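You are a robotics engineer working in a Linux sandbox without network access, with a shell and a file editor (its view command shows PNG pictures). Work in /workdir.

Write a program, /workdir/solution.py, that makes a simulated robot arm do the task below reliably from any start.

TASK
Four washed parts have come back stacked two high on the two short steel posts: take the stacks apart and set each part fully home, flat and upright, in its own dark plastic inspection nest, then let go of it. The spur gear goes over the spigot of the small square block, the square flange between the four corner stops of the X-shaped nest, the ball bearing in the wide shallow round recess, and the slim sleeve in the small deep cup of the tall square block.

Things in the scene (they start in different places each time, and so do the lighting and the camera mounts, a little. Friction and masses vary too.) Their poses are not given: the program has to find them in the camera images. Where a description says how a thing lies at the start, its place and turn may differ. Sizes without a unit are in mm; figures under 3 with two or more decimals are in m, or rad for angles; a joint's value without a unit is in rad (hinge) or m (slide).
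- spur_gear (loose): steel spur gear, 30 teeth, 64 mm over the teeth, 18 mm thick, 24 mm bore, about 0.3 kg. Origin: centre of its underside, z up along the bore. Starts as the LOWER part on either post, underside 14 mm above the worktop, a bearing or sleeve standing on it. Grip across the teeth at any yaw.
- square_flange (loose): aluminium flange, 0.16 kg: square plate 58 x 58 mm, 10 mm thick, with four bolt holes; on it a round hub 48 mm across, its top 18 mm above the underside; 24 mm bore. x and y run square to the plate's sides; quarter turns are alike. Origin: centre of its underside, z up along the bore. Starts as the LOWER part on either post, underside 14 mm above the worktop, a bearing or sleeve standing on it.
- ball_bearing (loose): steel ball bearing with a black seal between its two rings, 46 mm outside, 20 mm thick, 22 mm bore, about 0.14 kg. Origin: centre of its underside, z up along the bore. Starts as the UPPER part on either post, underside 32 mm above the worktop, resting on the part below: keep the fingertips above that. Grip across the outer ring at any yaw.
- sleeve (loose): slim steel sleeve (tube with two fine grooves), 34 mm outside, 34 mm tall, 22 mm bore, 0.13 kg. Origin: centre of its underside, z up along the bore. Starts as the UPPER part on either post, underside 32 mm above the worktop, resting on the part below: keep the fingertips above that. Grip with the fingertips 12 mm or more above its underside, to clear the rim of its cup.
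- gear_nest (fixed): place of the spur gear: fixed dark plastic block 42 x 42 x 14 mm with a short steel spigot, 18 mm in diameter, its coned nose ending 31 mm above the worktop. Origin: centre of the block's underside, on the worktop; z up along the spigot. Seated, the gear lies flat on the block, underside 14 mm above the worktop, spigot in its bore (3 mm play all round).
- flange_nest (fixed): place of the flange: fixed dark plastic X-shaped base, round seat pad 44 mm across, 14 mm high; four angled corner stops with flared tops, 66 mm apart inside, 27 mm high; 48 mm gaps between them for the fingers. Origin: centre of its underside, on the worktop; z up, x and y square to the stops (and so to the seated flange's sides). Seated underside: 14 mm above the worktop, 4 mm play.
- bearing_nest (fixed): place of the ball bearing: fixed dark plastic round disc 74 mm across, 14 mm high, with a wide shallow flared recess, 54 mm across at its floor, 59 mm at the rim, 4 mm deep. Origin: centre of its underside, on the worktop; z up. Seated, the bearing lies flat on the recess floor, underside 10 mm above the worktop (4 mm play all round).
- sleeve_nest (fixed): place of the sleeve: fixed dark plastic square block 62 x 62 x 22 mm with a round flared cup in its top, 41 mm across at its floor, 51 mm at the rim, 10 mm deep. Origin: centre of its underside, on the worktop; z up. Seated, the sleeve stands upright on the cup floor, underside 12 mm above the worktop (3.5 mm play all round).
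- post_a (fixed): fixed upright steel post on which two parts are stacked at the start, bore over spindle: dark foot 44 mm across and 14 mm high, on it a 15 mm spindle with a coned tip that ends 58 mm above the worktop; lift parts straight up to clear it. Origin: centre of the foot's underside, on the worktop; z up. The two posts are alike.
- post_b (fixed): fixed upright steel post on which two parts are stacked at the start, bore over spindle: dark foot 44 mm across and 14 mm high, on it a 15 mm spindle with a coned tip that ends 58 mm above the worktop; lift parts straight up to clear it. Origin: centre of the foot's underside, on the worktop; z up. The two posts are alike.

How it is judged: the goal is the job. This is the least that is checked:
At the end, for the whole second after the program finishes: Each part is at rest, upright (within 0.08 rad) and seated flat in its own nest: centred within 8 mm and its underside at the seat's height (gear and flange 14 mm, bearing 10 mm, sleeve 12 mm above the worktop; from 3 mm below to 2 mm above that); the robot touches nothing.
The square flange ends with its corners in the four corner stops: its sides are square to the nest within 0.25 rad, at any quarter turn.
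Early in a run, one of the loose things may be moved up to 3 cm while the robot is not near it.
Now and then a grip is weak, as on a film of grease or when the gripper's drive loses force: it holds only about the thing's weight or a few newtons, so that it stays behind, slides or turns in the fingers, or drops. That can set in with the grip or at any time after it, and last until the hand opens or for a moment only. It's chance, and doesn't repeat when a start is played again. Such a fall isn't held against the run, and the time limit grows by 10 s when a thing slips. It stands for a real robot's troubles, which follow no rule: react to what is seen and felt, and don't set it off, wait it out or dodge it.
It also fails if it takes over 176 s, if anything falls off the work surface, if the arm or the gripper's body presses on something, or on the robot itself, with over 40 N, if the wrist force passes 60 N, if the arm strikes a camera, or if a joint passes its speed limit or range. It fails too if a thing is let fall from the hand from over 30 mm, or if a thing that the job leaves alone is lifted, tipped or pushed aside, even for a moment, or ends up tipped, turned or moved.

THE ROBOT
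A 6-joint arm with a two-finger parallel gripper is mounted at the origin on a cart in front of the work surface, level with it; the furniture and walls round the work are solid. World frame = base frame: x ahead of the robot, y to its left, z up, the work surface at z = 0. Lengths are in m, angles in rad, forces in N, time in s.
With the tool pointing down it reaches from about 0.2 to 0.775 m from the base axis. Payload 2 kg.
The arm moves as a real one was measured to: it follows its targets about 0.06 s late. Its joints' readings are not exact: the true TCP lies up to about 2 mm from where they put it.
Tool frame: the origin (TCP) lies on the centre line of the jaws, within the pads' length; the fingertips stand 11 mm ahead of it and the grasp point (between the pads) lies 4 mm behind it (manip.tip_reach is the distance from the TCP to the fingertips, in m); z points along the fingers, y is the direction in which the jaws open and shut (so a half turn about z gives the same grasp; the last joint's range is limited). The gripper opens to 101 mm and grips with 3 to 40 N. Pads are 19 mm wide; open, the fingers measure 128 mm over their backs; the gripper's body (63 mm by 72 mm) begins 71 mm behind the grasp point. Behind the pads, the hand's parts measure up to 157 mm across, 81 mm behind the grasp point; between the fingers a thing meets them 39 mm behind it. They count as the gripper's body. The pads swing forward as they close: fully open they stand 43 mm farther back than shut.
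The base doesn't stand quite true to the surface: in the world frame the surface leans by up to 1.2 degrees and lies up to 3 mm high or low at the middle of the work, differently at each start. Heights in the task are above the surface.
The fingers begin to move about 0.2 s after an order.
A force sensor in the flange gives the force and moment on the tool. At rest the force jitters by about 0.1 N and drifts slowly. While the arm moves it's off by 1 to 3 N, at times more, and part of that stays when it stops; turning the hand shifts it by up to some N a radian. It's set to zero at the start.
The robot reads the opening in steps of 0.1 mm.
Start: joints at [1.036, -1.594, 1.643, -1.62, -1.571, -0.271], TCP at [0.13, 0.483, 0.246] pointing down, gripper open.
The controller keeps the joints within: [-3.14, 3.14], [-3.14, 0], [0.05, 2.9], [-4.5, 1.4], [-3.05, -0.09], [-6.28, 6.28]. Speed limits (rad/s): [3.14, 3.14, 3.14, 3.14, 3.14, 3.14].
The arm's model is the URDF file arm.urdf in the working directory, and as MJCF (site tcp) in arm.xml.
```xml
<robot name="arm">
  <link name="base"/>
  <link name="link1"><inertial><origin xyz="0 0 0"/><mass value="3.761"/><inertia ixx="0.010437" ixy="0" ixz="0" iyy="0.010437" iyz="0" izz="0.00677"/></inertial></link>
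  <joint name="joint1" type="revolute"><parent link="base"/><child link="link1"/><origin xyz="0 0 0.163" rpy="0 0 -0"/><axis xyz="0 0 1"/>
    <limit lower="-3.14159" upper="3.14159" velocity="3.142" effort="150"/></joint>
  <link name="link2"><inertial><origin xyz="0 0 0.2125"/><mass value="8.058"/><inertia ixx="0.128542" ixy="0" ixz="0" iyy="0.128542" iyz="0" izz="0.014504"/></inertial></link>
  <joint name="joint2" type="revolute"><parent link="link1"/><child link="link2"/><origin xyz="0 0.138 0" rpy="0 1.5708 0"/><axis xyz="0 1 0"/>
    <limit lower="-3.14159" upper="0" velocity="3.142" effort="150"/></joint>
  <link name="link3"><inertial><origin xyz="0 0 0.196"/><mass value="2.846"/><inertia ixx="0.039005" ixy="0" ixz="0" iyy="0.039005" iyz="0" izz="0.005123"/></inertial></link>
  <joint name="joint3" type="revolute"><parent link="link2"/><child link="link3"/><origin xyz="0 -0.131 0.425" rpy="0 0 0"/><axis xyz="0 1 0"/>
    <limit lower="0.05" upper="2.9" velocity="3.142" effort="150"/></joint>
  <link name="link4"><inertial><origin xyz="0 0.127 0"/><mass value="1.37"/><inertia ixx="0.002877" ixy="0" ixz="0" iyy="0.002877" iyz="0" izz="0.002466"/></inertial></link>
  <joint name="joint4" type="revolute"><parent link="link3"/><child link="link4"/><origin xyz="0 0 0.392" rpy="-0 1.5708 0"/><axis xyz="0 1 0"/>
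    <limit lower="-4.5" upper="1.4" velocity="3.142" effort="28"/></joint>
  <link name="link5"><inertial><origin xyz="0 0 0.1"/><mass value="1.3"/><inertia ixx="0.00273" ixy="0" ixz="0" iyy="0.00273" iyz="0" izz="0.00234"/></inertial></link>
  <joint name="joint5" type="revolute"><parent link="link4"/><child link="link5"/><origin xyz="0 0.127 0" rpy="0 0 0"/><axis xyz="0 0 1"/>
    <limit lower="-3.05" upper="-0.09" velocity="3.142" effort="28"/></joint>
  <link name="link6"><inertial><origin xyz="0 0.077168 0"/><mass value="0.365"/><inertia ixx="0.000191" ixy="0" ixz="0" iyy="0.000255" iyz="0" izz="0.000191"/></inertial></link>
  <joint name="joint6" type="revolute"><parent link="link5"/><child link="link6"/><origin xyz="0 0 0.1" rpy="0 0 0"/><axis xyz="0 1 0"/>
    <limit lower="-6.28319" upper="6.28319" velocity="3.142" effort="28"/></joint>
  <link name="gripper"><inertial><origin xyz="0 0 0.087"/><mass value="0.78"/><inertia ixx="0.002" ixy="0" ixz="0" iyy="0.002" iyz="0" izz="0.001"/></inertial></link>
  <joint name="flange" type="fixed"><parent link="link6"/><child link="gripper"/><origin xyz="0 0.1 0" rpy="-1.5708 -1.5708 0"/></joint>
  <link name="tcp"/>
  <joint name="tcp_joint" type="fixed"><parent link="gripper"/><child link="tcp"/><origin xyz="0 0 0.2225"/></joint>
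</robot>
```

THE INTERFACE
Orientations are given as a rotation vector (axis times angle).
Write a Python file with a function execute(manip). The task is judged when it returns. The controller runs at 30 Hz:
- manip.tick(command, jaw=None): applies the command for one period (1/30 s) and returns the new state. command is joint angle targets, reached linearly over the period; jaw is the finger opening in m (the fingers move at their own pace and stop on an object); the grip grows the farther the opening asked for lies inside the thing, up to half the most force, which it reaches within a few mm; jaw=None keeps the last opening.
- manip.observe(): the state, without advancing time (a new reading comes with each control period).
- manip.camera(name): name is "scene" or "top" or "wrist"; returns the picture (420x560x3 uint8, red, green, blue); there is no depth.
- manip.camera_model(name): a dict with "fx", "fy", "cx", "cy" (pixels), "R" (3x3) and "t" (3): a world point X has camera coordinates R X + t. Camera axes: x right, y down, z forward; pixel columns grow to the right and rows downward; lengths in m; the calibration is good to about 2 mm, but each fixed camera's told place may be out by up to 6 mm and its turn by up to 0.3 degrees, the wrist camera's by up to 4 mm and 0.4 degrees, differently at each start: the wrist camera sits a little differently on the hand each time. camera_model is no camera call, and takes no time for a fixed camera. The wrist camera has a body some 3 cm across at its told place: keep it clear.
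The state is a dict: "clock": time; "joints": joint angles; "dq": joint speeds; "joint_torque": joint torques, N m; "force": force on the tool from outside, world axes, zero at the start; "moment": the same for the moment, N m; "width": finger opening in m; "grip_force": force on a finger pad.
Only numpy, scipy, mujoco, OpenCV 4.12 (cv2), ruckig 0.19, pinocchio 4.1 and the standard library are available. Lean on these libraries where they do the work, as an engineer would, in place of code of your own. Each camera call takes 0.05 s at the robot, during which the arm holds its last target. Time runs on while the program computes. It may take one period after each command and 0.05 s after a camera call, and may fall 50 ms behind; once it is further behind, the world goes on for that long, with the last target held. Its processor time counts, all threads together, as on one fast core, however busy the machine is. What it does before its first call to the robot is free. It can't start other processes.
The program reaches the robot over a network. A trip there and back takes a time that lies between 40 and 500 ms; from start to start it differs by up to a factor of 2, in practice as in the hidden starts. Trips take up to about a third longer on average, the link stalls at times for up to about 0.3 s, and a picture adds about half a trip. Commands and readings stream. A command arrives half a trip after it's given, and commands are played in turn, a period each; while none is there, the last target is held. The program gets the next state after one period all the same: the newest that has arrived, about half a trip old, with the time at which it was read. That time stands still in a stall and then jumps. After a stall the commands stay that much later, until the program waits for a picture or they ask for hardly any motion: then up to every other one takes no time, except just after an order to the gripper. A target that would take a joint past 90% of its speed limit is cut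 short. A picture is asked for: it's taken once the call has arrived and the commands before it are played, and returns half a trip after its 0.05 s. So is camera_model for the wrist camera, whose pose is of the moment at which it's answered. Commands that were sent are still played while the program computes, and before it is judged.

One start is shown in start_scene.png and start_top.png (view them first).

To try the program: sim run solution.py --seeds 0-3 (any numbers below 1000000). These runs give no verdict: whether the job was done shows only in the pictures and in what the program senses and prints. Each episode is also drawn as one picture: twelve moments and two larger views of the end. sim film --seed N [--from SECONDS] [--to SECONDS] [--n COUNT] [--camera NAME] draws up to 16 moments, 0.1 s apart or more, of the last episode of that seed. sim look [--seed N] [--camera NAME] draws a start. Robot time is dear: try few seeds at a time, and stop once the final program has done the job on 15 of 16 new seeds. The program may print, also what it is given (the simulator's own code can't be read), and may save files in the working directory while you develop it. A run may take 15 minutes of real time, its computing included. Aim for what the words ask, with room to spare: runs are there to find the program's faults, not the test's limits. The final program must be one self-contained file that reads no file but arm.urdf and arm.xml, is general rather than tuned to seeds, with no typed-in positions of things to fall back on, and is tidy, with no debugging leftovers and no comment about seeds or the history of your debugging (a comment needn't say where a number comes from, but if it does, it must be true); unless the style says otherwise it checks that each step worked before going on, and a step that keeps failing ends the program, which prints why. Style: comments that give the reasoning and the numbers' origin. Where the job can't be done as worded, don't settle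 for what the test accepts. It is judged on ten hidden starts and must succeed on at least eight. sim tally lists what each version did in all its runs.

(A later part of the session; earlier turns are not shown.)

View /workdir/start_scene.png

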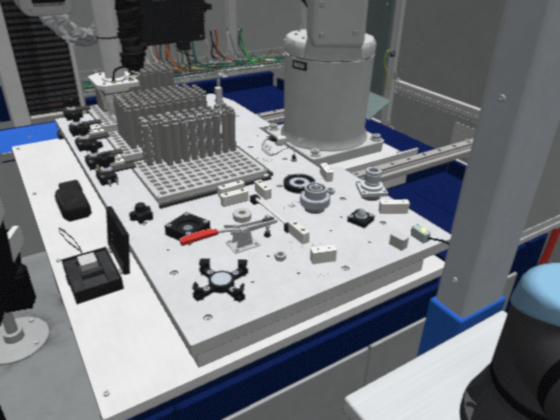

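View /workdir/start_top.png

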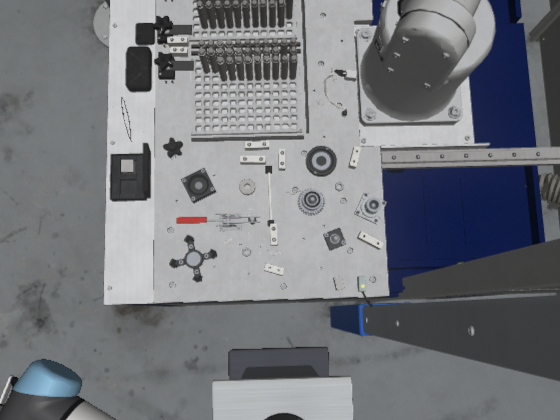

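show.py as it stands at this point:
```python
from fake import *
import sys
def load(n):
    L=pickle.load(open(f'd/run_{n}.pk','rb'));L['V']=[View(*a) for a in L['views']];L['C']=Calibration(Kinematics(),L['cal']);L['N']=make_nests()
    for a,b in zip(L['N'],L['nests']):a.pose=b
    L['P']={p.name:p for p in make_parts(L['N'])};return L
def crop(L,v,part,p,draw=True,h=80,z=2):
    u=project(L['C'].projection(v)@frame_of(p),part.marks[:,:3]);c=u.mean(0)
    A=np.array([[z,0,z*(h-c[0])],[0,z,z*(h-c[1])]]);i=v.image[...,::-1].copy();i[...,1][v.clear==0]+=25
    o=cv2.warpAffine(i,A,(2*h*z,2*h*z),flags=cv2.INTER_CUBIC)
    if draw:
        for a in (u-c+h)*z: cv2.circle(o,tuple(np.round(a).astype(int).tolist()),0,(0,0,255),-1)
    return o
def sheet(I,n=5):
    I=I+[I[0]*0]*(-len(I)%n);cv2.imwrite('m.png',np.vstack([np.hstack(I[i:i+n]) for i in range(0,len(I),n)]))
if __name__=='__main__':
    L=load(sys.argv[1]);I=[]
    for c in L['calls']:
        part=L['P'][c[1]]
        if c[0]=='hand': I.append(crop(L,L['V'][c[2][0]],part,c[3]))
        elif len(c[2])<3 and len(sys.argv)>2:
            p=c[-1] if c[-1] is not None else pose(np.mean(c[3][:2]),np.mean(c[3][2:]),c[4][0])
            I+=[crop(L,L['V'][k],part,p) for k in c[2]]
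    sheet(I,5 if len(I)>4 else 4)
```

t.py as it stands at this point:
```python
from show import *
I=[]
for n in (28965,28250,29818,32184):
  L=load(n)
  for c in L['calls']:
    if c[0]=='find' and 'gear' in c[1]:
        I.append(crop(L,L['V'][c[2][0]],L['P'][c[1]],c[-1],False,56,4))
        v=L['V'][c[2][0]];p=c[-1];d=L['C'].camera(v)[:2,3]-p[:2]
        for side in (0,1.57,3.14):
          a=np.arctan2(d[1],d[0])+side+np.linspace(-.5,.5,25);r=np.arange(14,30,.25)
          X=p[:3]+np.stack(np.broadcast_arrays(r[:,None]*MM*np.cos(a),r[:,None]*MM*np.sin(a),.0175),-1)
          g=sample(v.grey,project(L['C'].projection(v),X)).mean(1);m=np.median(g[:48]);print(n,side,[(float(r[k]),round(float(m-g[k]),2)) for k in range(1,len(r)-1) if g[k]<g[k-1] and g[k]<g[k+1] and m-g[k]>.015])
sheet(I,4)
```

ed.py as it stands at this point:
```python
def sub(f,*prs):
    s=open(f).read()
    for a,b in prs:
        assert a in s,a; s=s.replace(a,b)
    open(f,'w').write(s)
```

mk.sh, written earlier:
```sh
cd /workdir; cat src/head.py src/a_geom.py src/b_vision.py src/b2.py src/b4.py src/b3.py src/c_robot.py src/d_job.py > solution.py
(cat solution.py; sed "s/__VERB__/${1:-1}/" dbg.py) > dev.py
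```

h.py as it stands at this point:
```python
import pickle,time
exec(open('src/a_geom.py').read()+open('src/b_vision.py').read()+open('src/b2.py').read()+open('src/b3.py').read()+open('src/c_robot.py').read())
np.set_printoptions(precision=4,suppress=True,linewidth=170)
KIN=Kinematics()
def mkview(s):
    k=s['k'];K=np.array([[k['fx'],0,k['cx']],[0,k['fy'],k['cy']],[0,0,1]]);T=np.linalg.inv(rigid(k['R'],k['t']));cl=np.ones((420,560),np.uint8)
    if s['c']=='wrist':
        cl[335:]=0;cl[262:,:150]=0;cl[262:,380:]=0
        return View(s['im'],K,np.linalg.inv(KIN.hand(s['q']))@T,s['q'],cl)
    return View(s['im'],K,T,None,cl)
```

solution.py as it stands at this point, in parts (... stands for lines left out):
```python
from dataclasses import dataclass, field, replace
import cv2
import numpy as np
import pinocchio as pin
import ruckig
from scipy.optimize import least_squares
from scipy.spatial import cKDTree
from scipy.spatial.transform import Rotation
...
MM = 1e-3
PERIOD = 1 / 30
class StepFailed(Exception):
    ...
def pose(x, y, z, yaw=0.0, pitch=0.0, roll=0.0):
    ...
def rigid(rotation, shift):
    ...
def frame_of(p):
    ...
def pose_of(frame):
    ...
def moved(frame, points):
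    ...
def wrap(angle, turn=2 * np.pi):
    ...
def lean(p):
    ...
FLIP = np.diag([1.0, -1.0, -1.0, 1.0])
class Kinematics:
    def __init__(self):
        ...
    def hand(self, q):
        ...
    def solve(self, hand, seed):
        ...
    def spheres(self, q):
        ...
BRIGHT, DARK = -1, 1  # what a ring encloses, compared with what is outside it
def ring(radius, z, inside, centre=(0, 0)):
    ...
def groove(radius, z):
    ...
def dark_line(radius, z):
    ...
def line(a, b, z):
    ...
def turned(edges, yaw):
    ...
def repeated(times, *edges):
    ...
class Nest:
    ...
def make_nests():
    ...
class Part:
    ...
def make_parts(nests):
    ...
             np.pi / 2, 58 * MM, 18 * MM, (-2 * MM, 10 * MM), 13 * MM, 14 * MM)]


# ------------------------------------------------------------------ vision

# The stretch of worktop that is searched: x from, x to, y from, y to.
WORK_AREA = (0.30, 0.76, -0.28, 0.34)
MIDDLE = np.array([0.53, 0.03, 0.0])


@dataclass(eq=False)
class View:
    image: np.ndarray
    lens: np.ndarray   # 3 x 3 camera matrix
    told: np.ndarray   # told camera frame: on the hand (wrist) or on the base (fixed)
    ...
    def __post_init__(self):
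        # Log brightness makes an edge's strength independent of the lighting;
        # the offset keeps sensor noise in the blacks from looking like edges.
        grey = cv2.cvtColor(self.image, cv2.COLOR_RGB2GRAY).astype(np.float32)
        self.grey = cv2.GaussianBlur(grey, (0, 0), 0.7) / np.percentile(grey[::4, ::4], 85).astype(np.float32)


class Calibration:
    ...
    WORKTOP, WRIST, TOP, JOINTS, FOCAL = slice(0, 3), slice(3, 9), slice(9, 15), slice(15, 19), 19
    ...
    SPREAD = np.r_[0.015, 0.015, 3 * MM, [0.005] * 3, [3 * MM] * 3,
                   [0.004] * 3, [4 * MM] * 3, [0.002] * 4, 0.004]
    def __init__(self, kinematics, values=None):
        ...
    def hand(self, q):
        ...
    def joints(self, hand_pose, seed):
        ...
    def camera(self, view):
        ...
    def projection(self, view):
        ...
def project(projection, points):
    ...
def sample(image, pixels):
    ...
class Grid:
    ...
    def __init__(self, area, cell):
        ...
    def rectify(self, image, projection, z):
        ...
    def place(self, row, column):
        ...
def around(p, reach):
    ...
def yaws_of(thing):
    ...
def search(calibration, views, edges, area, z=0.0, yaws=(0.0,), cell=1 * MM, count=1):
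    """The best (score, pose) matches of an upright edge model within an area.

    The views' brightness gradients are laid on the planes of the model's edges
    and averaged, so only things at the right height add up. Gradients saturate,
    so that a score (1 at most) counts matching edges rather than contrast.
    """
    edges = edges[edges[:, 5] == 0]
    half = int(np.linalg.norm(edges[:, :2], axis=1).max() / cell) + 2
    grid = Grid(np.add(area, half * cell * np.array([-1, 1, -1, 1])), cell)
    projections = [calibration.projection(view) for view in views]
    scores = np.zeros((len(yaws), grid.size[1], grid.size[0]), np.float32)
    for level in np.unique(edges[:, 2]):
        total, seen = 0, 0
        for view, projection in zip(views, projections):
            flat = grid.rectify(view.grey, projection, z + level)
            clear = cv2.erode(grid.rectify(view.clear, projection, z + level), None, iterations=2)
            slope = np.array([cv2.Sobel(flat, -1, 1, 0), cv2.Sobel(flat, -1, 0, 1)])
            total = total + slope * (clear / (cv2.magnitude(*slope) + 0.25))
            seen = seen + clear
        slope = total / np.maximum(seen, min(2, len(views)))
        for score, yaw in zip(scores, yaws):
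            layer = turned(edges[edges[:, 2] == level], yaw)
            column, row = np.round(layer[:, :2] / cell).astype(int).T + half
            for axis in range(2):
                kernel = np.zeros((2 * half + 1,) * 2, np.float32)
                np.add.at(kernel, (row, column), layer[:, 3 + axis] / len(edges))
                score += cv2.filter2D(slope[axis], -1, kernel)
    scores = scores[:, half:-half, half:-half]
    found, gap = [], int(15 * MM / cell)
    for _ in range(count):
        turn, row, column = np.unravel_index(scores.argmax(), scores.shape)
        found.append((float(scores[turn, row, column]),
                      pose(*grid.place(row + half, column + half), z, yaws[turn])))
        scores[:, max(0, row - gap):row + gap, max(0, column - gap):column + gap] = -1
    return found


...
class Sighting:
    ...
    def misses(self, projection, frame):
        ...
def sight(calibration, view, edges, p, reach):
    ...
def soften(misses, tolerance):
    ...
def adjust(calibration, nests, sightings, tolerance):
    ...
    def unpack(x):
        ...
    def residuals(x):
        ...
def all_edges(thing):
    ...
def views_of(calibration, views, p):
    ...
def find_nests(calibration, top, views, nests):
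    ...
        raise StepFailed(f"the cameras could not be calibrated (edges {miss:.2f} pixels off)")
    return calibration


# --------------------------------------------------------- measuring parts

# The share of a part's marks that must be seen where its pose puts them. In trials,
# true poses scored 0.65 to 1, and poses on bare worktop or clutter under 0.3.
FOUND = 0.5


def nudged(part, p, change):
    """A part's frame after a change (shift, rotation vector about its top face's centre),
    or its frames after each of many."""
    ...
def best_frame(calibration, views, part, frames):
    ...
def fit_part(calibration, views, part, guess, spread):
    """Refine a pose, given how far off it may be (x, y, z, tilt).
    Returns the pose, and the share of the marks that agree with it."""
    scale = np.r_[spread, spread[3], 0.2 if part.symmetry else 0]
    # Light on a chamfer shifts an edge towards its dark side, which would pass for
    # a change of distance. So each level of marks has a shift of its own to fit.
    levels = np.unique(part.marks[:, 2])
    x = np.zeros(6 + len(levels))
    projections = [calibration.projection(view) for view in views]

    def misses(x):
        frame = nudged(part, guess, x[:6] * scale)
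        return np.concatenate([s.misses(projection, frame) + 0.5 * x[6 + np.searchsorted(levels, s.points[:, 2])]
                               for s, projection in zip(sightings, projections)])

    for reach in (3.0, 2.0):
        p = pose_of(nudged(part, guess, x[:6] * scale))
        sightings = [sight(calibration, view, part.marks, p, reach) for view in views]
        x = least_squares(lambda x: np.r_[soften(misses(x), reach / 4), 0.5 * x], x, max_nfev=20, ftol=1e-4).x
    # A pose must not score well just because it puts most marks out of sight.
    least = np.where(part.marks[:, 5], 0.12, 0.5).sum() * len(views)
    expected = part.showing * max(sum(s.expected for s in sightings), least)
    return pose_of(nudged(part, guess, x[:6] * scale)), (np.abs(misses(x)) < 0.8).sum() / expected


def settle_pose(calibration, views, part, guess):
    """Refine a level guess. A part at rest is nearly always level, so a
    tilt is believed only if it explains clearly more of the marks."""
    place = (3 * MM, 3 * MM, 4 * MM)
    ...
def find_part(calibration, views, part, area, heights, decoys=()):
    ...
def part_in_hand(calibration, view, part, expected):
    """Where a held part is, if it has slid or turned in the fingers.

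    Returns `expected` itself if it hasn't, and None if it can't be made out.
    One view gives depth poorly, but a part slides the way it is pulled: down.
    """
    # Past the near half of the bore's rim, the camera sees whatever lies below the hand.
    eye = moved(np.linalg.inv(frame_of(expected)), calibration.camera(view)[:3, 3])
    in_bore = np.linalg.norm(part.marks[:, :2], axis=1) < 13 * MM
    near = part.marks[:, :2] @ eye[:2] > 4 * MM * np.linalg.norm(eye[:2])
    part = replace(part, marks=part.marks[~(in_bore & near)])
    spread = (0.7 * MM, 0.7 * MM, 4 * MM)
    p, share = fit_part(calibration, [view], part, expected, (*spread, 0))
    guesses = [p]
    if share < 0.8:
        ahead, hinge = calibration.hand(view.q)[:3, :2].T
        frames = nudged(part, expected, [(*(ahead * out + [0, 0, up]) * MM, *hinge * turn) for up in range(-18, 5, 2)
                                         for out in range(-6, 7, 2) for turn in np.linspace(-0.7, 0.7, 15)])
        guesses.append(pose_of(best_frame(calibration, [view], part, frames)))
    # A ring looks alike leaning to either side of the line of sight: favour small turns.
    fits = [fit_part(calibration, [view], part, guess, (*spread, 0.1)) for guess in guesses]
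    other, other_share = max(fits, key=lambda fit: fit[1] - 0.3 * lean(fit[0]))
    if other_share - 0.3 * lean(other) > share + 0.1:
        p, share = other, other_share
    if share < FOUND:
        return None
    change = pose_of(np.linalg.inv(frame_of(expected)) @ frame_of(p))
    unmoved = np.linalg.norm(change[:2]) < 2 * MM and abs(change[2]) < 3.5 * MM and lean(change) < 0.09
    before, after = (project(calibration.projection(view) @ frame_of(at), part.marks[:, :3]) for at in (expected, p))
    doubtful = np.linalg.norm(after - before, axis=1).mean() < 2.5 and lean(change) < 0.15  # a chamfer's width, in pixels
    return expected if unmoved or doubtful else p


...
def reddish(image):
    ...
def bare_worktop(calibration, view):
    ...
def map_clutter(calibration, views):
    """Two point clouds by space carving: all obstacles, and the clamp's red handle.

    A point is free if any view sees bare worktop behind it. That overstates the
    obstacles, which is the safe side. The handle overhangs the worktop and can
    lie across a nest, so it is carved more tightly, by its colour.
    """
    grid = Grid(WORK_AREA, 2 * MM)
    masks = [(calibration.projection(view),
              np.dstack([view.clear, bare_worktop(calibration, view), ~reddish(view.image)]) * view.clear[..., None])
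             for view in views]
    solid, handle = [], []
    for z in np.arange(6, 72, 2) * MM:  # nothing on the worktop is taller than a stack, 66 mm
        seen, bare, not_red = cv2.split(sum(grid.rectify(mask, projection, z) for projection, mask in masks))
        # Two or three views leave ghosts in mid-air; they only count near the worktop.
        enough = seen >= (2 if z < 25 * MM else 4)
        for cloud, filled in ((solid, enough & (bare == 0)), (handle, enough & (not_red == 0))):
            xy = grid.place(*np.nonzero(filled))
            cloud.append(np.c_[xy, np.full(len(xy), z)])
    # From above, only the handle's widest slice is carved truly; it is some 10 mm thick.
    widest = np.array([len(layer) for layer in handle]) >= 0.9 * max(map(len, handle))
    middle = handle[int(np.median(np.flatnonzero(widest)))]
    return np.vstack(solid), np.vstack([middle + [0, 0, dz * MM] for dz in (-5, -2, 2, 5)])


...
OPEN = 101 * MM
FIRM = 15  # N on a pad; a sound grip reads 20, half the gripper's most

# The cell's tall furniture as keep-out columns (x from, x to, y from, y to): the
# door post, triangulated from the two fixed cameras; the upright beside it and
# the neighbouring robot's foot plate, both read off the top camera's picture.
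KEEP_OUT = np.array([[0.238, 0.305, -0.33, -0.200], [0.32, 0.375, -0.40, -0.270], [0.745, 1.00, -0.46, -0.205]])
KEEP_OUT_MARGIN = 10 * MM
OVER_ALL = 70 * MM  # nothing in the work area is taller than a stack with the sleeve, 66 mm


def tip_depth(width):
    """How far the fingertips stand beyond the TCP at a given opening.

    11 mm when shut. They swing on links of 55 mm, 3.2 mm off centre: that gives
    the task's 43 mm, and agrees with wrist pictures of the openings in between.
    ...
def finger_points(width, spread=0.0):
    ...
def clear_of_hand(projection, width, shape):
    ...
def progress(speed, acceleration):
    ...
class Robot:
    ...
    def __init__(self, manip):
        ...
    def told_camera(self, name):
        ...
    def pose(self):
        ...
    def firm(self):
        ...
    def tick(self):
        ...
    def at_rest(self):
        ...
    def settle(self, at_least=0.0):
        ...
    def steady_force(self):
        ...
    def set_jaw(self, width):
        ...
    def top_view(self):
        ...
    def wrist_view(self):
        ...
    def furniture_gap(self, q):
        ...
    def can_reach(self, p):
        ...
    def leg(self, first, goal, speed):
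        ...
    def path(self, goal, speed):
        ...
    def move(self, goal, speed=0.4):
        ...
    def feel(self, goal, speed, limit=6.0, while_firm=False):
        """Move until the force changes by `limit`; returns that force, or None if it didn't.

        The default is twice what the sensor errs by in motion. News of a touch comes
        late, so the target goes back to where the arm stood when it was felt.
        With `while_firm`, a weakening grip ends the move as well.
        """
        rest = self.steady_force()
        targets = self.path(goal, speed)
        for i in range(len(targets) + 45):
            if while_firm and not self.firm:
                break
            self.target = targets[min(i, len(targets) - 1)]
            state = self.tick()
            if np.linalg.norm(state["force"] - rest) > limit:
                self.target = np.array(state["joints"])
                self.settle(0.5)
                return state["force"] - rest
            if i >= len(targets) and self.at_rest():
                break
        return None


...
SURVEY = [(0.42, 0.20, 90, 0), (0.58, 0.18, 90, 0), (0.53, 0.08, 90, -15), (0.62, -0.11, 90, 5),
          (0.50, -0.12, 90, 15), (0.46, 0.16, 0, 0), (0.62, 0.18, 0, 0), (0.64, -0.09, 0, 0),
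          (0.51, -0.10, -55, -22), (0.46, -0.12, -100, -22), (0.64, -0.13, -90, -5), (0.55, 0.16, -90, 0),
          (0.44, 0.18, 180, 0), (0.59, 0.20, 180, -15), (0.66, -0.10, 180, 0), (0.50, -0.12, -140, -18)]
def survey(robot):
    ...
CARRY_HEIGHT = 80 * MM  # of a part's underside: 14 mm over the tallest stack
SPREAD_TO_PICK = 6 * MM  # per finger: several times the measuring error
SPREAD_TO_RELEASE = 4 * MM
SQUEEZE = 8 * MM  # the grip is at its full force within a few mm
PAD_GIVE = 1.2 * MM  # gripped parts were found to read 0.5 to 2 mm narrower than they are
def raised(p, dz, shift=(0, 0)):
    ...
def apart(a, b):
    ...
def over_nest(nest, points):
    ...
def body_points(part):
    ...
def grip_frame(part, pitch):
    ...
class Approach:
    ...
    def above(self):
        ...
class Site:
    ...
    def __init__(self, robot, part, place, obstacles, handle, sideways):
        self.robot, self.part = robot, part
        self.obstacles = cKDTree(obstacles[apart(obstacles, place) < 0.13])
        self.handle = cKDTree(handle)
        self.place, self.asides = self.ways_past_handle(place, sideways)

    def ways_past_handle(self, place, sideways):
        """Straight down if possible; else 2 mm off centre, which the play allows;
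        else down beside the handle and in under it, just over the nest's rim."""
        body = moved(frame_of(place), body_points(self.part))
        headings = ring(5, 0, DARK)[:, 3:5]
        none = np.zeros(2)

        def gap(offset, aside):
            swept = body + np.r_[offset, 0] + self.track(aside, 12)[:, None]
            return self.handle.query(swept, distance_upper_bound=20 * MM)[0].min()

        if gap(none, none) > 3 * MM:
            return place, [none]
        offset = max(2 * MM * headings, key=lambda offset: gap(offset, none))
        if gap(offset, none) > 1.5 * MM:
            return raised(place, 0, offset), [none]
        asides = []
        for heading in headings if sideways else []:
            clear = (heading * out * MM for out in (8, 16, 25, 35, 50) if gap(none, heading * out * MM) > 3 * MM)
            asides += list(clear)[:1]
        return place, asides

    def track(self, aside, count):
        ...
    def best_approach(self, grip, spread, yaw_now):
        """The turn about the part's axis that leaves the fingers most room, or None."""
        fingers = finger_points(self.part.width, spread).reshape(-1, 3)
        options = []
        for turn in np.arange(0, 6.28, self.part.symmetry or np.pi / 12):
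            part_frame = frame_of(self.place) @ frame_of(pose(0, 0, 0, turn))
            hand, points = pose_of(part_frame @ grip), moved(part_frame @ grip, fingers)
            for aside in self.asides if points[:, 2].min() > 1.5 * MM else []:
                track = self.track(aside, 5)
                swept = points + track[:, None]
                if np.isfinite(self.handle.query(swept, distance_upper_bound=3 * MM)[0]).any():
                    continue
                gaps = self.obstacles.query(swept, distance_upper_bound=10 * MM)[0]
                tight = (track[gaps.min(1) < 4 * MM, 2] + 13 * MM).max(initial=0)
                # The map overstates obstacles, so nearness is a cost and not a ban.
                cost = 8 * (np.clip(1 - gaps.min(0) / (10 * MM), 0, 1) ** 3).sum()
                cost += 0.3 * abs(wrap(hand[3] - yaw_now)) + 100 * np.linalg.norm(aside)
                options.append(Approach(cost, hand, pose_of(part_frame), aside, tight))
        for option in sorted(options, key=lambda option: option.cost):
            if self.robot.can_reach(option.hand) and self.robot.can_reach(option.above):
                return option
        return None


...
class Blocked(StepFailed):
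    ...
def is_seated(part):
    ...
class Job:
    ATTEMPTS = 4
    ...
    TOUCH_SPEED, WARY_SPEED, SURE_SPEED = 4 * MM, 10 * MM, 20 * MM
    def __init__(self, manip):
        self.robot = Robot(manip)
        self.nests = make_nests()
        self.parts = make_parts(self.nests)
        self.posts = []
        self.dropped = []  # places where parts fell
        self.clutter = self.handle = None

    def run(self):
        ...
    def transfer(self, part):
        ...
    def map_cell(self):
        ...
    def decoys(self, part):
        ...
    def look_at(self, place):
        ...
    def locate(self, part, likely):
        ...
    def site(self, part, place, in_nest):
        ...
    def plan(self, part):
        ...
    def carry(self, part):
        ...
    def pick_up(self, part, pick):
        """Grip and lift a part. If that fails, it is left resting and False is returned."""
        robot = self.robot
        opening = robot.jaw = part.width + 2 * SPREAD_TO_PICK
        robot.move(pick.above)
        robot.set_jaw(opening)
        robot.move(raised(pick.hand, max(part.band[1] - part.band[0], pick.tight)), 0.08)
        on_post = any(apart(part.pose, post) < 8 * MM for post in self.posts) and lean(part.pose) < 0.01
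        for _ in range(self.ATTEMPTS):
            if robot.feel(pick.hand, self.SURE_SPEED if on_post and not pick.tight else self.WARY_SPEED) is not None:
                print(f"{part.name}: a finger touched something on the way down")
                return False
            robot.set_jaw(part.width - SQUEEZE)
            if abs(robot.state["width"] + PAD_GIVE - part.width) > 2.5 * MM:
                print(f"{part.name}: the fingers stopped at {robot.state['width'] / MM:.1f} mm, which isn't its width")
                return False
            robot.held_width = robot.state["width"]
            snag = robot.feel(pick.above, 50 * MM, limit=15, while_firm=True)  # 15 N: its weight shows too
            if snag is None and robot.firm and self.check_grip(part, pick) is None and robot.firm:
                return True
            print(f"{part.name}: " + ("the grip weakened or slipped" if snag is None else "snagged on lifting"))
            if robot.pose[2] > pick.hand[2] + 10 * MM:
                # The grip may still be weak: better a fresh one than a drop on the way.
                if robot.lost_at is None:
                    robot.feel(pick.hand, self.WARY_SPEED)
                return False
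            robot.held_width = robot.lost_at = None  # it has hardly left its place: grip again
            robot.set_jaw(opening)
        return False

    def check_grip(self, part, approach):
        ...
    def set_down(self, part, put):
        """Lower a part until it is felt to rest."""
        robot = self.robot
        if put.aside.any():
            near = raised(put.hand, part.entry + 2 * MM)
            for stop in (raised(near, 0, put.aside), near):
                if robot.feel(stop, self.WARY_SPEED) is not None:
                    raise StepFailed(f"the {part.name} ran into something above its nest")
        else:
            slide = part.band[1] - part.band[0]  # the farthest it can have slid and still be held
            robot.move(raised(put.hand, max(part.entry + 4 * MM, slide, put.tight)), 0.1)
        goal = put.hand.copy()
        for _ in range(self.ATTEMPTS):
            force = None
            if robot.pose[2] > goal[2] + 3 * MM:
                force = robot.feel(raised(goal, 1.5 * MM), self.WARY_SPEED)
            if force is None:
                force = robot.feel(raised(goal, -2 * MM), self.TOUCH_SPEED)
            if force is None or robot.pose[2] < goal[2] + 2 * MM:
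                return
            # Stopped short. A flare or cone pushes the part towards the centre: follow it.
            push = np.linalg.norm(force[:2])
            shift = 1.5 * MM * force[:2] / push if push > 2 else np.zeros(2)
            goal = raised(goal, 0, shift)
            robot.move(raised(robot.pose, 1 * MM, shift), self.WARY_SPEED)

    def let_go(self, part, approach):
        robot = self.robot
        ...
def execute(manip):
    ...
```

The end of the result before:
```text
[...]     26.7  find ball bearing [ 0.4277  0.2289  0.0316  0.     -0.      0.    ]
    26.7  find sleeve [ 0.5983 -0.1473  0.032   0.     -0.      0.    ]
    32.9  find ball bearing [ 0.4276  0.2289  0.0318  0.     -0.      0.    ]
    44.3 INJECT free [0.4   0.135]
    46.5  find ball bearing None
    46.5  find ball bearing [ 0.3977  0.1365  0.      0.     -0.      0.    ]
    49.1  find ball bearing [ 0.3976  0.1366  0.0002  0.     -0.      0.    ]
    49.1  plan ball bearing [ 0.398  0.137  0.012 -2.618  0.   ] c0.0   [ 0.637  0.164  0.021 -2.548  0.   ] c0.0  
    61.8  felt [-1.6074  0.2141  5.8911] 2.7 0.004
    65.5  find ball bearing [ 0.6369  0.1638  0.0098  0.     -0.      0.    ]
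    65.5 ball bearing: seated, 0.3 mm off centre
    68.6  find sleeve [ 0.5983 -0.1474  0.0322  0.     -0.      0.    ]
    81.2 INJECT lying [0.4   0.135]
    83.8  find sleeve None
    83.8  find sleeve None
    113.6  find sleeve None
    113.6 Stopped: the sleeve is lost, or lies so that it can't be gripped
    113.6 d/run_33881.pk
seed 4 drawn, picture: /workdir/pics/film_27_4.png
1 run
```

```bash
cd /workdir; cp d/run_33881.pk d/run_1.pk; cat > t.py <<'E'
from show import *
L=load(1);p=pose(.4,.135,0);V=views_of(L['C'],L['V'][-18:],p)
sheet([crop(L,v,L['P']['sleeve'],pose(.4,.135,-.005),False,66,3) for v in V],4)
E
python3 t.py
```

View /workdir/m.png

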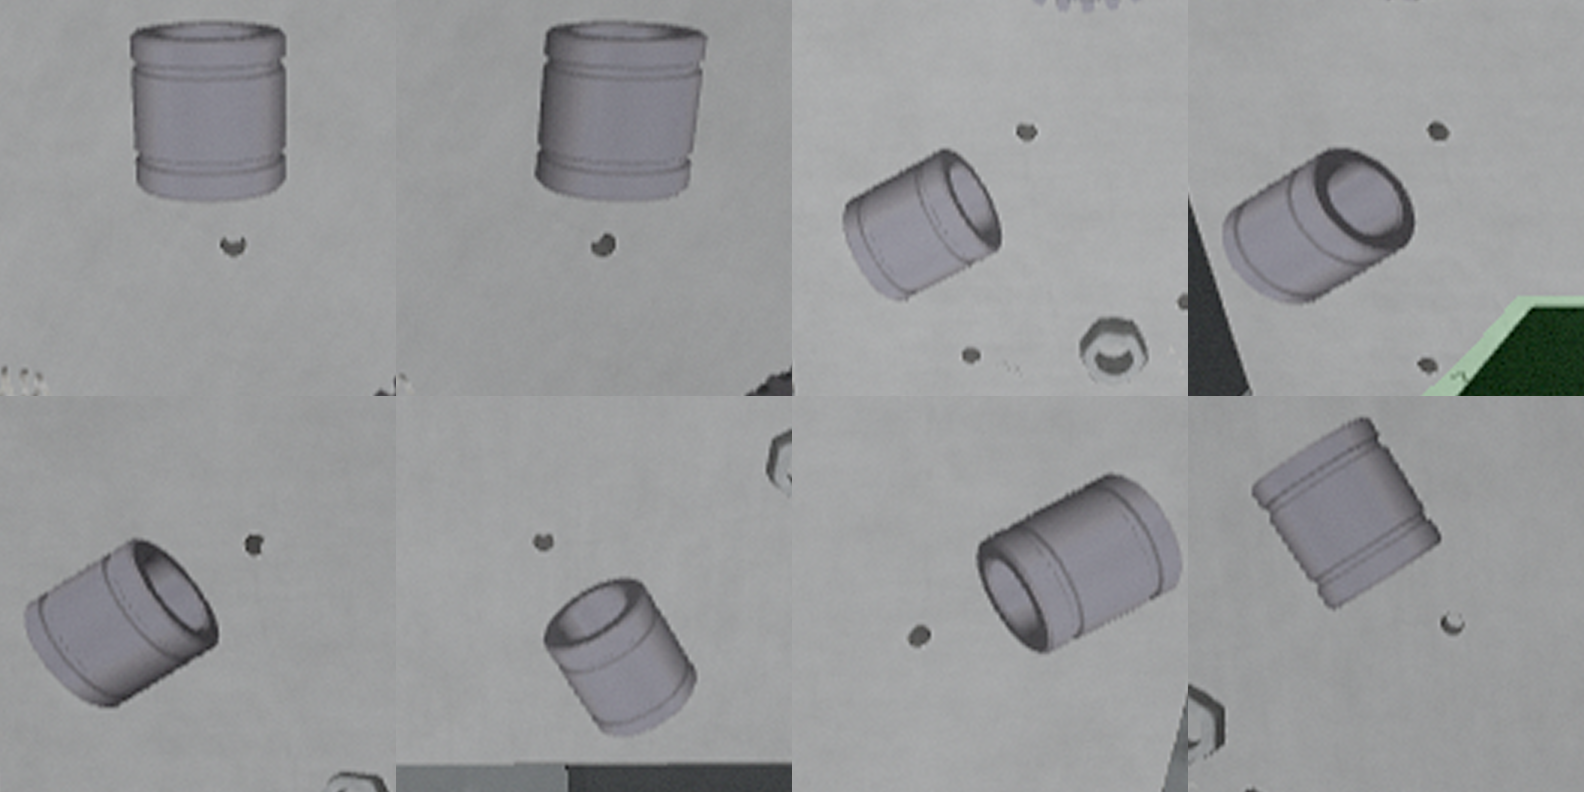

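```bash
cd /workdir; cat > src/head.py <<'E'
"""Take four parts off two posts and seat each in its own inspection nest.

1. Survey. The wrist camera looks at the worktop from 16 poses. The nests leave
   3 to 4 mm of play, less than the errors of the camera mount and the worktop's
   lean, so those are calibrated first, with the nests as targets. The same
   pictures give a map of the clutter that the fingers must miss.
2. For each part: measure it, plan a grip, lift it, check it in the hand, carry
   it, lower it until it is felt to rest, let go, and measure it again. Whatever
   went wrong, the next attempt starts from where the part is then seen to be.

Two things in the cell shape the plans. A door post stands where the forearm
would be for the right-hand strip of the worktop, so there the hand works
pitched. And a clamp's red handle may hang over a nest: a low part is slid in
under it, and a part that has no way in is left where it is and reported.

Lengths are in m and angles in rad, except for the edge models' arguments (mm).
"""
E
python3 - <<'E'
from ed import sub
sub('src/b4.py',("> share + 0.1:\n        p, share = other","> share + 0.25:\n        p, share = other"),("0.65 to 1,","over 0.6,"))
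sub('src/b_vision.py',('''        # Log brightness makes an edge's strength independent of the lighting;
        # the offset keeps sensor noise in the blacks from looking like edges.
''','''        # Scaled so that the bright worktop is about 1, whatever the lighting.
'''))
s=open('src/b3.py').read()
i=s.index("    grid = Grid(WORK_AREA")
s=s[:i]+'''    projections = [calibration.projection(view) for view in views]

    def carve(empty_masks, heights, cell):
        grid = Grid(WORK_AREA, cell)
        masks = [np.dstack([view.clear, view.clear * empty]) for view, empty in zip(views, empty_masks)]
        for z in heights:
            seen, empty = cv2.split(sum(grid.rectify(mask, projection, z)
                                        for mask, projection in zip(masks, projections)))
            # Two or three views leave ghosts in mid-air; they only count near the worktop.
            xy = grid.place(*np.nonzero((empty == 0) & (seen >= (2 if z < 25 * MM else 4))))
            yield np.c_[xy, np.full(len(xy), z)]

    heights = np.arange(6 * MM, OVER_ALL, 2 * MM)
    solid = np.vstack(list(carve([bare_worktop(calibration, view) for view in views], heights, 2 * MM)))
    # From above, only the handle's widest slice is carved truly. Its top was felt
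    # about 5 mm above that slice in a trial; the underside is taken to mirror it.
    not_red = [~reddish(view.image) for view in views]
    areas = np.array([len(layer) for layer in carve(not_red, heights, 2 * MM)])
    middle = np.median(heights[areas >= 0.7 * areas.max()])
    outline = next(carve(not_red, [middle], 0.7 * MM))
    return solid, np.vstack([outline + [0, 0, dz * MM] for dz in range(-5, 6, 2)])
'''
open('src/b3.py','w').write(s)
sub('src/c_robot.py',("\nOVER_ALL = 70 * MM  # nothing in the work area is taller than a stack with the sleeve, 66 mm",""),("if while_firm and not self.firm:","if self.lost_at is not None or (while_firm and not self.firm):"),("With `while_firm`, a weakening grip ends the move as well.","Losing a held part ends the move too; with `while_firm`, so does a weakening grip."))
sub('src/b_vision.py',("MIDDLE = np.array([0.53, 0.03, 0.0])\n","MIDDLE = np.array([np.mean(WORK_AREA[:2]), np.mean(WORK_AREA[2:]), 0.0])\nOVER_ALL = 70 * MM  # nothing there is taller than a stack with the sleeve on it, 66 mm\n"))
sub('src/d_job.py',("        self.place, self.asides = self","        self.place, self.asides, self.grazing = self"),
('''else 2 mm off centre, which the play allows;
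        else down beside the handle and in under it, just over the nest's rim."""''','''else a little off centre, as the play allows; or
        down beside the handle and in under it, just over the nest's rim.

        Returns the place, the level offsets at which the part can come down (none
        if it can't), and whether it passes so close to the handle that it may touch.
        """'''),
('''            return place, [none]
        offset = max(2 * MM * headings, key=lambda offset: gap(offset, none))
        if gap(offset, none) > 1.5 * MM:
            return raised(place, 0, offset), [none]
''','''            return place, [none], False
        away = max(headings, key=lambda heading: gap(3 * MM * heading, none))
        if gap(2 * MM * away, none) > 2 * MM:
            return raised(place, 0, 2 * MM * away), [none], False
'''),("        return place, asides\n","""        if not asides and gap(3 * MM * away, none) > 0.8 * MM:
            return raised(place, 0, 2.7 * MM * away), [none], True
        return place, asides, False
"""),
(".max(initial=0)",".max(initial=50 * MM * self.grazing)"),
('''                print(f"{part.name}: a finger touched something on the way down")
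''','''                print(f"{part.name}: a finger touched something on the way down")
                tips = moved(frame_of(robot.pose), finger_points(opening)[:, 0].reshape(-1, 3))
                self.clutter = np.vstack([self.clutter, tips])  # so the next plan goes elsewhere
'''),
('''            if snag is None and robot.firm and self.check_grip(part, pick) is None and robot.firm:
                return True
''','''            if snag is None and robot.firm:
                # A part that has moved in the fingers is put back, but only once: after
                # that, there is more to gain by allowing for it at the nest.
                if part in self.regripped or self.check_grip(part, pick) is None and robot.firm:
                    return True
                self.regripped.add(part)
'''),("        self.posts = []\n","        self.posts = []\n        self.regripped = set()\n"),
('''            robot.move(raised(robot.pose, 1 * MM, shift), self.WARY_SPEED)
''','''            robot.move(raised(robot.pose, 1 * MM, shift), self.WARY_SPEED)
        if robot.pose[2] > goal[2] + 25 * MM:  # too high to let go
            raise StepFailed(f"the {part.name} ran into something above its nest")
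'''))
E
sh mk.sh 0; sed -n '/^# -* planning/,$p' solution.py; awk 'length>120' solution.py
```

```text
# ---------------------------------------------------------------- planning

CARRY_HEIGHT = 80 * MM  # of a part's underside: 14 mm over the tallest stack
SPREAD_TO_PICK = 6 * MM  # per finger: several times the measuring error
SPREAD_TO_RELEASE = 4 * MM
SQUEEZE = 8 * MM  # the grip is at its full force within a few mm
PAD_GIVE = 1.2 * MM  # gripped parts were found to read 0.5 to 2 mm narrower than they are


def raised(p, dz, shift=(0, 0)):
    return p + pose(*shift, dz)


def apart(a, b):
    """Distance along the worktop."""
    return np.linalg.norm(a[..., :2] - b[:2], axis=-1)


def over_nest(nest, points):
    local = moved(np.linalg.inv(frame_of(nest.pose)), points)[:, :2]
    return np.linalg.norm(local, np.inf if nest.symmetry else 2, axis=1) < nest.outline[:, 0].max() + 4 * MM


def body_points(part):
    """Points all over a part's outside, in its own frame."""
    if not part.symmetry:
        return np.vstack([ring(radius, z, DARK)[:, :3] for z in np.linspace(0, part.height / MM, 6)
                          for radius in np.arange(part.width / 2 / MM, 8, -6)])
    plate = [repeated(4, line((29, -29), (29, 29), z)) for z in (0, 5, 10)]
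    return np.vstack(plate + [ring(radius, 18, DARK) for radius in (12, 18, 24)])[:, :3]


def grip_frame(part, pitch):
    """The hand's frame in a part's frame, for a grip pitched about the jaw axis.

    The pads stay parallel to the part's axis at any pitch, so the part can be kept
    upright while the wrist leans away from the door post or the clamp. Negative
    pitches swing the camera up, away from the worktop.
    """
    # On the worktop itself, stay 3 mm above it, and more if the part leans.
    floor = 3 * MM + (part.width / 2 + 20 * MM) * np.sin(lean(part.pose)) - part.pose[2]
    tip = max(part.band[0], min(floor, part.band[1] - 5 * MM)) + 9.5 * MM * abs(np.sin(pitch))  # a pad's corner dips
    middle = (tip + part.band[1]) / 2
    back = tip_depth(part.width) - (middle - tip) / np.cos(pitch)
    return frame_of(pose(back * np.sin(pitch), 0, middle + back * np.cos(pitch), 0, pitch))


@dataclass
class Approach:
    """A way for the hand to reach, or leave, a part at a place."""
    cost: float
    hand: np.ndarray   # its pose there
    part: np.ndarray   # the part's pose there, turned to match the hand
    aside: np.ndarray  # level offset at which it comes down, to get round the clamp's handle
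    tight: float       # below this height over the place, something may be in the fingers' way

    @property
    def above(self):
        return raised(self.hand, CARRY_HEIGHT - self.part[2], self.aside)


class Site:
    """A place where a part is picked up or set down, and the obstacles round it."""

    def __init__(self, robot, part, place, obstacles, handle, sideways):
        self.robot, self.part = robot, part
        self.obstacles = cKDTree(obstacles[apart(obstacles, place) < 0.13])
        self.handle = cKDTree(handle)
        self.place, self.asides, self.grazing = self.ways_past_handle(place, sideways)

    def ways_past_handle(self, place, sideways):
        """Straight down if possible; else a little off centre, as the play allows; or
        down beside the handle and in under it, just over the nest's rim.

        Returns the place, the level offsets at which the part can come down (none
        if it can't), and whether it passes so close to the handle that it may touch.
        """
        body = moved(frame_of(place), body_points(self.part))
        headings = ring(5, 0, DARK)[:, 3:5]
        none = np.zeros(2)

        def gap(offset, aside):
            swept = body + np.r_[offset, 0] + self.track(aside, 12)[:, None]
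            return self.handle.query(swept, distance_upper_bound=20 * MM)[0].min()

        if gap(none, none) > 3 * MM:
            return place, [none], False
        away = max(headings, key=lambda heading: gap(3 * MM * heading, none))
        if gap(2 * MM * away, none) > 2 * MM:
            return raised(place, 0, 2 * MM * away), [none], False
        asides = []
        for heading in headings if sideways else []:
            clear = (heading * out * MM for out in (8, 16, 25, 35, 50) if gap(none, heading * out * MM) > 3 * MM)
            asides += list(clear)[:1]
        if not asides and gap(3 * MM * away, none) > 0.8 * MM:
            return raised(place, 0, 2.7 * MM * away), [none], True
        return place, asides, False

    def track(self, aside, count):
        """Offsets from the place along the way out."""
        low = self.part.entry + 2 * MM
        if not aside.any():
            return np.linspace([0, 0, 0], [0, 0, 50 * MM], count)
        return np.vstack([[0, 0, 0], np.linspace([0, 0, low], [*aside, low], count),
                          np.linspace([*aside, low], [*aside, 50 * MM], count)])

    def best_approach(self, grip, spread, yaw_now):
        """The turn about the part's axis that leaves the fingers most room, or None."""
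        fingers = finger_points(self.part.width, spread).reshape(-1, 3)
        options = []
        for turn in np.arange(0, 6.28, self.part.symmetry or np.pi / 12):
            part_frame = frame_of(self.place) @ frame_of(pose(0, 0, 0, turn))
            hand, points = pose_of(part_frame @ grip), moved(part_frame @ grip, fingers)
            for aside in self.asides if points[:, 2].min() > 1.5 * MM else []:
                track = self.track(aside, 5)
                swept = points + track[:, None]
                if np.isfinite(self.handle.query(swept, distance_upper_bound=3 * MM)[0]).any():
                    continue
                gaps = self.obstacles.query(swept, distance_upper_bound=10 * MM)[0]
                tight = (track[gaps.min(1) < 4 * MM, 2] + 13 * MM).max(initial=50 * MM * self.grazing)
                # The map overstates obstacles, so nearness is a cost and not a ban.
                cost = 8 * (np.clip(1 - gaps.min(0) / (10 * MM), 0, 1) ** 3).sum()
                cost += 0.3 * abs(wrap(hand[3] - yaw_now)) + 100 * np.linalg.norm(aside)
                options.append(Approach(cost, hand, pose_of(part_frame), aside, tight))
        for option in sorted(options, key=lambda option: option.cost):
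            if self.robot.can_reach(option.hand) and self.robot.can_reach(option.above):
                return option
        return None


# ----------------------------------------------------------------- the job

class Blocked(StepFailed):
    """There is no room to move a part into its nest."""


def is_seated(part):
    """A seated part is level at the seat's height, within the play (4 mm at most) of the centre."""
    twist = wrap(part.pose[3] - part.nest.pose[3], part.symmetry) if part.symmetry else 0
    return (apart(part.pose, part.nest.pose) < 5.5 * MM and lean(part.pose) < 0.06 and abs(twist) < 0.17
            and -3 * MM < part.pose[2] - part.nest.seat < 1.7 * MM)


class Job:
    ATTEMPTS = 4
    # Contact is stiff and felt late: touches at 4.5 mm/s peaked at 21 N in trials.
    # So 4 mm/s where a touch is due, 10 mm/s where one is possible, and 20 mm/s
    # where it would take an error of several times the usual to meet anything.
    TOUCH_SPEED, WARY_SPEED, SURE_SPEED = 4 * MM, 10 * MM, 20 * MM

    def __init__(self, manip):
        self.robot = Robot(manip)
        self.nests = make_nests()
        self.parts = make_parts(self.nests)
        self.posts = []
        self.regripped = set()
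        self.dropped = []  # places where parts fell
        self.clutter = self.handle = None

    def run(self):
        self.map_cell()
        left = {}  # a part with no way into its nest is left, so that the others still get done
        for part in self.parts:
            try:
                for other in left:
                    if apart(other.pose, part.pose) < part.width / 2:
                        raise Blocked(f"the {part.name} is still under the {other.name}")
                self.transfer(part)
            except Blocked as reason:
                left[part] = str(reason)
        if self.dropped:  # a falling part may have knocked a seated one
            for part in self.parts[:-1]:
                if part not in left and any(apart(part.pose, place) < 0.1 for place in self.dropped):
                    self.transfer(part)
        if left:
            raise StepFailed("; ".join(left.values()))

    def transfer(self, part):
        """Measure where a part is and move it, until it is seen to be seated."""
        self.locate(part, part.pose)
        for _ in range(self.ATTEMPTS):
            if not is_seated(part):
                self.locate(part, self.carry(part))
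        if not is_seated(part):
            raise StepFailed(f"the {part.name} is not seated after {self.ATTEMPTS} attempts")
        print(f"{part.name}: seated, {apart(part.pose, part.nest.pose) / MM:.1f} mm off centre")

    # -- looking

    def map_cell(self):
        robot = self.robot
        top = robot.top_view()
        views = survey(robot)
        robot.calibration = find_nests(robot.calibration, top, views, self.nests)
        for part in self.parts[:2]:
            part.pose = find_part(robot.calibration, views, part, WORK_AREA, [part.start], self.decoys(part))
            if part.pose is None:
                raise StepFailed(f"the {part.name} was not found")
            self.posts.append(pose(*part.pose[:2], 0))
        # The flange's bolt holes show beside either upper part; the other post has the gear.
        gear, flange = self.parts[2:]
        holes = flange.marks[flange.marks[:, 2] == flange.marks[:, 2].min()]
        matches = [search(robot.calibration, views, holes, around(post, 8 * MM), flange.start, yaws_of(flange))[0]
                   for post in self.posts]
        which = int(matches[1][0] > matches[0][0])
        if matches[which][0] < 1.5 * matches[1 - which][0]:
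            raise StepFailed("the gear and the flange can't be told apart")
        flange.pose, gear.pose = matches[which][1], raised(self.posts[1 - which], gear.start)
        self.clutter, self.handle = map_clutter(robot.calibration, views)
        for part in self.parts:  # seen from above, a nest's height is overstated; but it is known
            too_high = self.clutter[:, 2] > part.nest.seat + part.entry
            self.clutter = self.clutter[~(too_high & over_nest(part.nest, self.clutter))]
        # The stacks will change, so they are cut out and stood in for by known shapes.
        for post in self.posts:
            self.clutter = self.clutter[apart(self.clutter, post) > 42 * MM]

    def decoys(self, part):
        others = [raised(other.pose, other.height) for other in self.parts if other is not part and other.pose is not None]
        return [p[:3] for p in others + [raised(nest.pose, nest.seat) for nest in self.nests]]

    def look_at(self, place):
        """Two wrist views of a place, from at least 70 mm apart, with little travel.

        They are slanted, because from straight above steel looks just like the worktop.
        """
        robot, views, eyes = self.robot, [], []
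        robot.jaw = OPEN
        options = [pose(place[0] - side * np.sin(yaw), place[1] + side * np.cos(yaw), 0.1, yaw, pitch)
                   for yaw in robot.pose[3] + np.arange(12) * np.pi / 6
                   for side in (-0.04, 0.04, -0.11, 0.11) for pitch in (0, -0.2, 0.2, -0.4, 0.35)]
        for _ in range(2):
            now = robot.pose
            options.sort(key=lambda p: np.abs(wrap(p[3:] - now[3:])).sum() + 3 * abs(p[4])
                         + 3 * apart(p, now) + 20 * apart(p, place))
            for p in options:
                eye = (frame_of(p) @ robot.mount)[:3, 3]
                slant = apart(eye, place) / (eye[2] - place[2])
                if 0.25 < slant < 0.85 and all(np.linalg.norm(eye - other) > 0.07 for other in eyes) and robot.can_reach(p):
                    robot.move(p)
                    robot.set_jaw(OPEN)
                    views.append(robot.wrist_view())
                    eyes.append(eye)
                    break
            else:
                raise StepFailed(f"the arm can't look at {np.round(place[:2], 3)}")
        return views

    def locate(self, part, likely):
        """Measure a part's pose: where it should be, else round there, else anywhere."""
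        calibration, decoys = self.robot.calibration, self.decoys(part)
        any_height = np.arange(0, 36, 5) * MM
        views = self.look_at(likely)
        p = find_part(calibration, views, part, around(likely, 12 * MM), [likely[2]], decoys)
        if p is None:
            p = find_part(calibration, views, part, around(likely, 0.11), any_height, decoys)
            if p is None:
                p = find_part(calibration, survey(self.robot), part, WORK_AREA, any_height[::2], decoys)
            if p is not None:
                p = find_part(calibration, self.look_at(p), part, around(p, 20 * MM), any_height, decoys)
        if p is None:
            raise StepFailed(f"the {part.name} is lost, or lies so that it can't be gripped")
        part.pose = p

    # -- planning

    def site(self, part, place, in_nest):
        cloud = [self.clutter]
        if apart(place, part.nest.pose) < 10 * MM:
            # The grips are made to clear the part's own nest, more closely than the map allows.
            cloud = [self.clutter[~over_nest(part.nest, self.clutter)]]
        for post in self.posts:  # a spindle of 15 mm, known to within the bore's play
            if apart(place, post) > 10 * MM:
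                cloud += [post[:3] + ring(11 if z > 14 else 25, z, DARK)[:, :3] for z in range(2, 60, 4)]
        cloud += [moved(frame_of(other.pose), body_points(other)) for other in self.parts if other is not part]
        return Site(self.robot, part, place, np.vstack(cloud), self.handle, in_nest)

    def plan(self, part):
        """The pitch must be the same at both ends, so they are chosen together."""
        source = self.site(part, part.pose, False)
        target = self.site(part, raised(part.nest.pose, part.nest.seat), True)
        best, best_cost = None, np.inf
        for degrees in range(0, 40, 5):
            cost = 0.6 * degrees + 0.04 * degrees ** 2  # an upright hand grips best
            if cost > best_cost:
                break
            grip = grip_frame(part, -np.radians(degrees))
            pick = source.best_approach(grip, SPREAD_TO_PICK, self.robot.pose[3])
            put = pick and target.best_approach(grip, SPREAD_TO_RELEASE, pick.hand[3])
            if put and cost + pick.cost + put.cost < best_cost:
                best, best_cost = (pick, put, target), cost + pick.cost + put.cost
        if best is None:
            cause = "there is no room for the hand" if source.asides and target.asides else "the clamp's handle is in the way"
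            raise Blocked(f"the {part.name} can't be moved to its nest: {cause}")
        return best

    # -- handling

    def carry(self, part):
        """One attempt to take a part to its nest. Returns where to look for it afterwards."""
        robot = self.robot
        pick, put, target = self.plan(part)
        if not self.pick_up(part, pick):
            self.let_go(part, pick)
            return pick.part
        robot.move(put.above, 0.3)
        held = self.check_grip(part, put)
        if robot.lost_at is not None:
            print(f"{part.name}: dropped on the way")
            dropped_at = pose(*robot.lost_at[:2], 0)
            self.dropped.append(dropped_at)
            self.let_go(part, put)
            return dropped_at
        if held is not None:
            print(f"{part.name}: moved in the fingers, allowing for it")
            put = target.best_approach(held, SPREAD_TO_RELEASE, put.hand[3]) or put
            robot.move(put.above, 0.1)
        self.set_down(part, put)
        self.let_go(part, put)
        return put.part

    def pick_up(self, part, pick):
        """Grip and lift a part. If that fails, it is left resting and False is returned."""
        robot = self.robot
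        opening = robot.jaw = part.width + 2 * SPREAD_TO_PICK
        robot.move(pick.above)
        robot.set_jaw(opening)
        robot.move(raised(pick.hand, max(part.band[1] - part.band[0], pick.tight)), 0.08)
        on_post = any(apart(part.pose, post) < 8 * MM for post in self.posts) and lean(part.pose) < 0.01
        for _ in range(self.ATTEMPTS):
            if robot.feel(pick.hand, self.SURE_SPEED if on_post and not pick.tight else self.WARY_SPEED) is not None:
                print(f"{part.name}: a finger touched something on the way down")
                tips = moved(frame_of(robot.pose), finger_points(opening)[:, 0].reshape(-1, 3))
                self.clutter = np.vstack([self.clutter, tips])  # so the next plan goes elsewhere
                return False
            robot.set_jaw(part.width - SQUEEZE)
            if abs(robot.state["width"] + PAD_GIVE - part.width) > 2.5 * MM:
                print(f"{part.name}: the fingers stopped at {robot.state['width'] / MM:.1f} mm, which isn't its width")
                return False
            robot.held_width = robot.state["width"]
            snag = robot.feel(pick.above, 50 * MM, limit=15, while_firm=True)  # 15 N: its weight shows too
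            if snag is None and robot.firm:
                # A part that has moved in the fingers is put back, but only once: after
                # that, there is more to gain by allowing for it at the nest.
                if part in self.regripped or self.check_grip(part, pick) is None and robot.firm:
                    return True
                self.regripped.add(part)
            print(f"{part.name}: " + ("the grip weakened or slipped" if snag is None else "snagged on lifting"))
            if robot.pose[2] > pick.hand[2] + 10 * MM:
                # The grip may still be weak: better a fresh one than a drop on the way.
                if robot.lost_at is None:
                    robot.feel(pick.hand, self.WARY_SPEED)
                return False
            robot.held_width = robot.lost_at = None  # it has hardly left its place: grip again
            robot.set_jaw(opening)
        return False

    def check_grip(self, part, approach):
        """With the hand above a place: its frame in the part's, if that isn't as planned."""
        view = self.robot.wrist_view()
        expected = approach.part + approach.above - approach.hand
        p = part_in_hand(self.robot.calibration, view, part, expected)
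        if p is None or p is expected:
            return None
        return np.linalg.inv(frame_of(p)) @ frame_of(approach.above)

    def set_down(self, part, put):
        """Lower a part until it is felt to rest."""
        robot = self.robot
        if put.aside.any():
            near = raised(put.hand, part.entry + 2 * MM)
            for stop in (raised(near, 0, put.aside), near):
                if robot.feel(stop, self.WARY_SPEED) is not None:
                    raise StepFailed(f"the {part.name} ran into something above its nest")
        else:
            slide = part.band[1] - part.band[0]  # the farthest it can have slid and still be held
            robot.move(raised(put.hand, max(part.entry + 4 * MM, slide, put.tight)), 0.1)
        goal = put.hand.copy()
        for _ in range(self.ATTEMPTS):
            force = None
            if robot.pose[2] > goal[2] + 3 * MM:
                force = robot.feel(raised(goal, 1.5 * MM), self.WARY_SPEED)
            if force is None:
                force = robot.feel(raised(goal, -2 * MM), self.TOUCH_SPEED)
            if force is None or robot.pose[2] < goal[2] + 2 * MM:
                return
            # Stopped short. A flare or cone pushes the part towards the centre: follow it.
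            push = np.linalg.norm(force[:2])
            shift = 1.5 * MM * force[:2] / push if push > 2 else np.zeros(2)
            goal = raised(goal, 0, shift)
            robot.move(raised(robot.pose, 1 * MM, shift), self.WARY_SPEED)
        if robot.pose[2] > goal[2] + 25 * MM:  # too high to let go
            raise StepFailed(f"the {part.name} ran into something above its nest")

    def let_go(self, part, approach):
        robot = self.robot
        robot.held_width = robot.lost_at = None
        robot.set_jaw(max(robot.jaw, part.width + 2 * SPREAD_TO_RELEASE))
        if approach.aside.any() and robot.pose[2] < approach.above[2] - 10 * MM:
            robot.move(raised(approach.hand, part.entry + 2 * MM), 0.03)
            robot.move(raised(robot.pose, 0, approach.aside), 0.03)
        robot.move(raised(robot.pose, approach.above[2] - robot.pose[2]), 0.12)


def execute(manip):
    try:
        Job(manip).run()
        print("All four parts are seated.")
    except StepFailed as reason:
        print(f"Stopped: {reason}")
                matches = [(view, *search(calibration, [view], all_edges(nest), around(p, 25 * MM), 0, yaws, 1.5 * MM)[0])
    doubtful = np.linalg.norm(after - before, axis=1).mean() < 2.5 and lean(change) < 0.15  # a chamfer's width, in pixels
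    column, row = np.round(pixels[sample(cv2.erode(view.clear, None, borderValue=0), pixels[None])[0] > 0]).astype(int).T
                stops = [pose_of(frame_of(pose(0, 0, 0, swing)) @ frame_of(p)) for p in (self.pose, goal) if p[1] < 0.05]
        others = [raised(other.pose, other.height) for other in self.parts if other is not part and other.pose is not None]
                if 0.25 < slant < 0.85 and all(np.linalg.norm(eye - other) > 0.07 for other in eyes) and robot.can_reach(p):
            cause = "there is no room for the hand" if source.asides and target.asides else "the clamp's handle is in the way"
```

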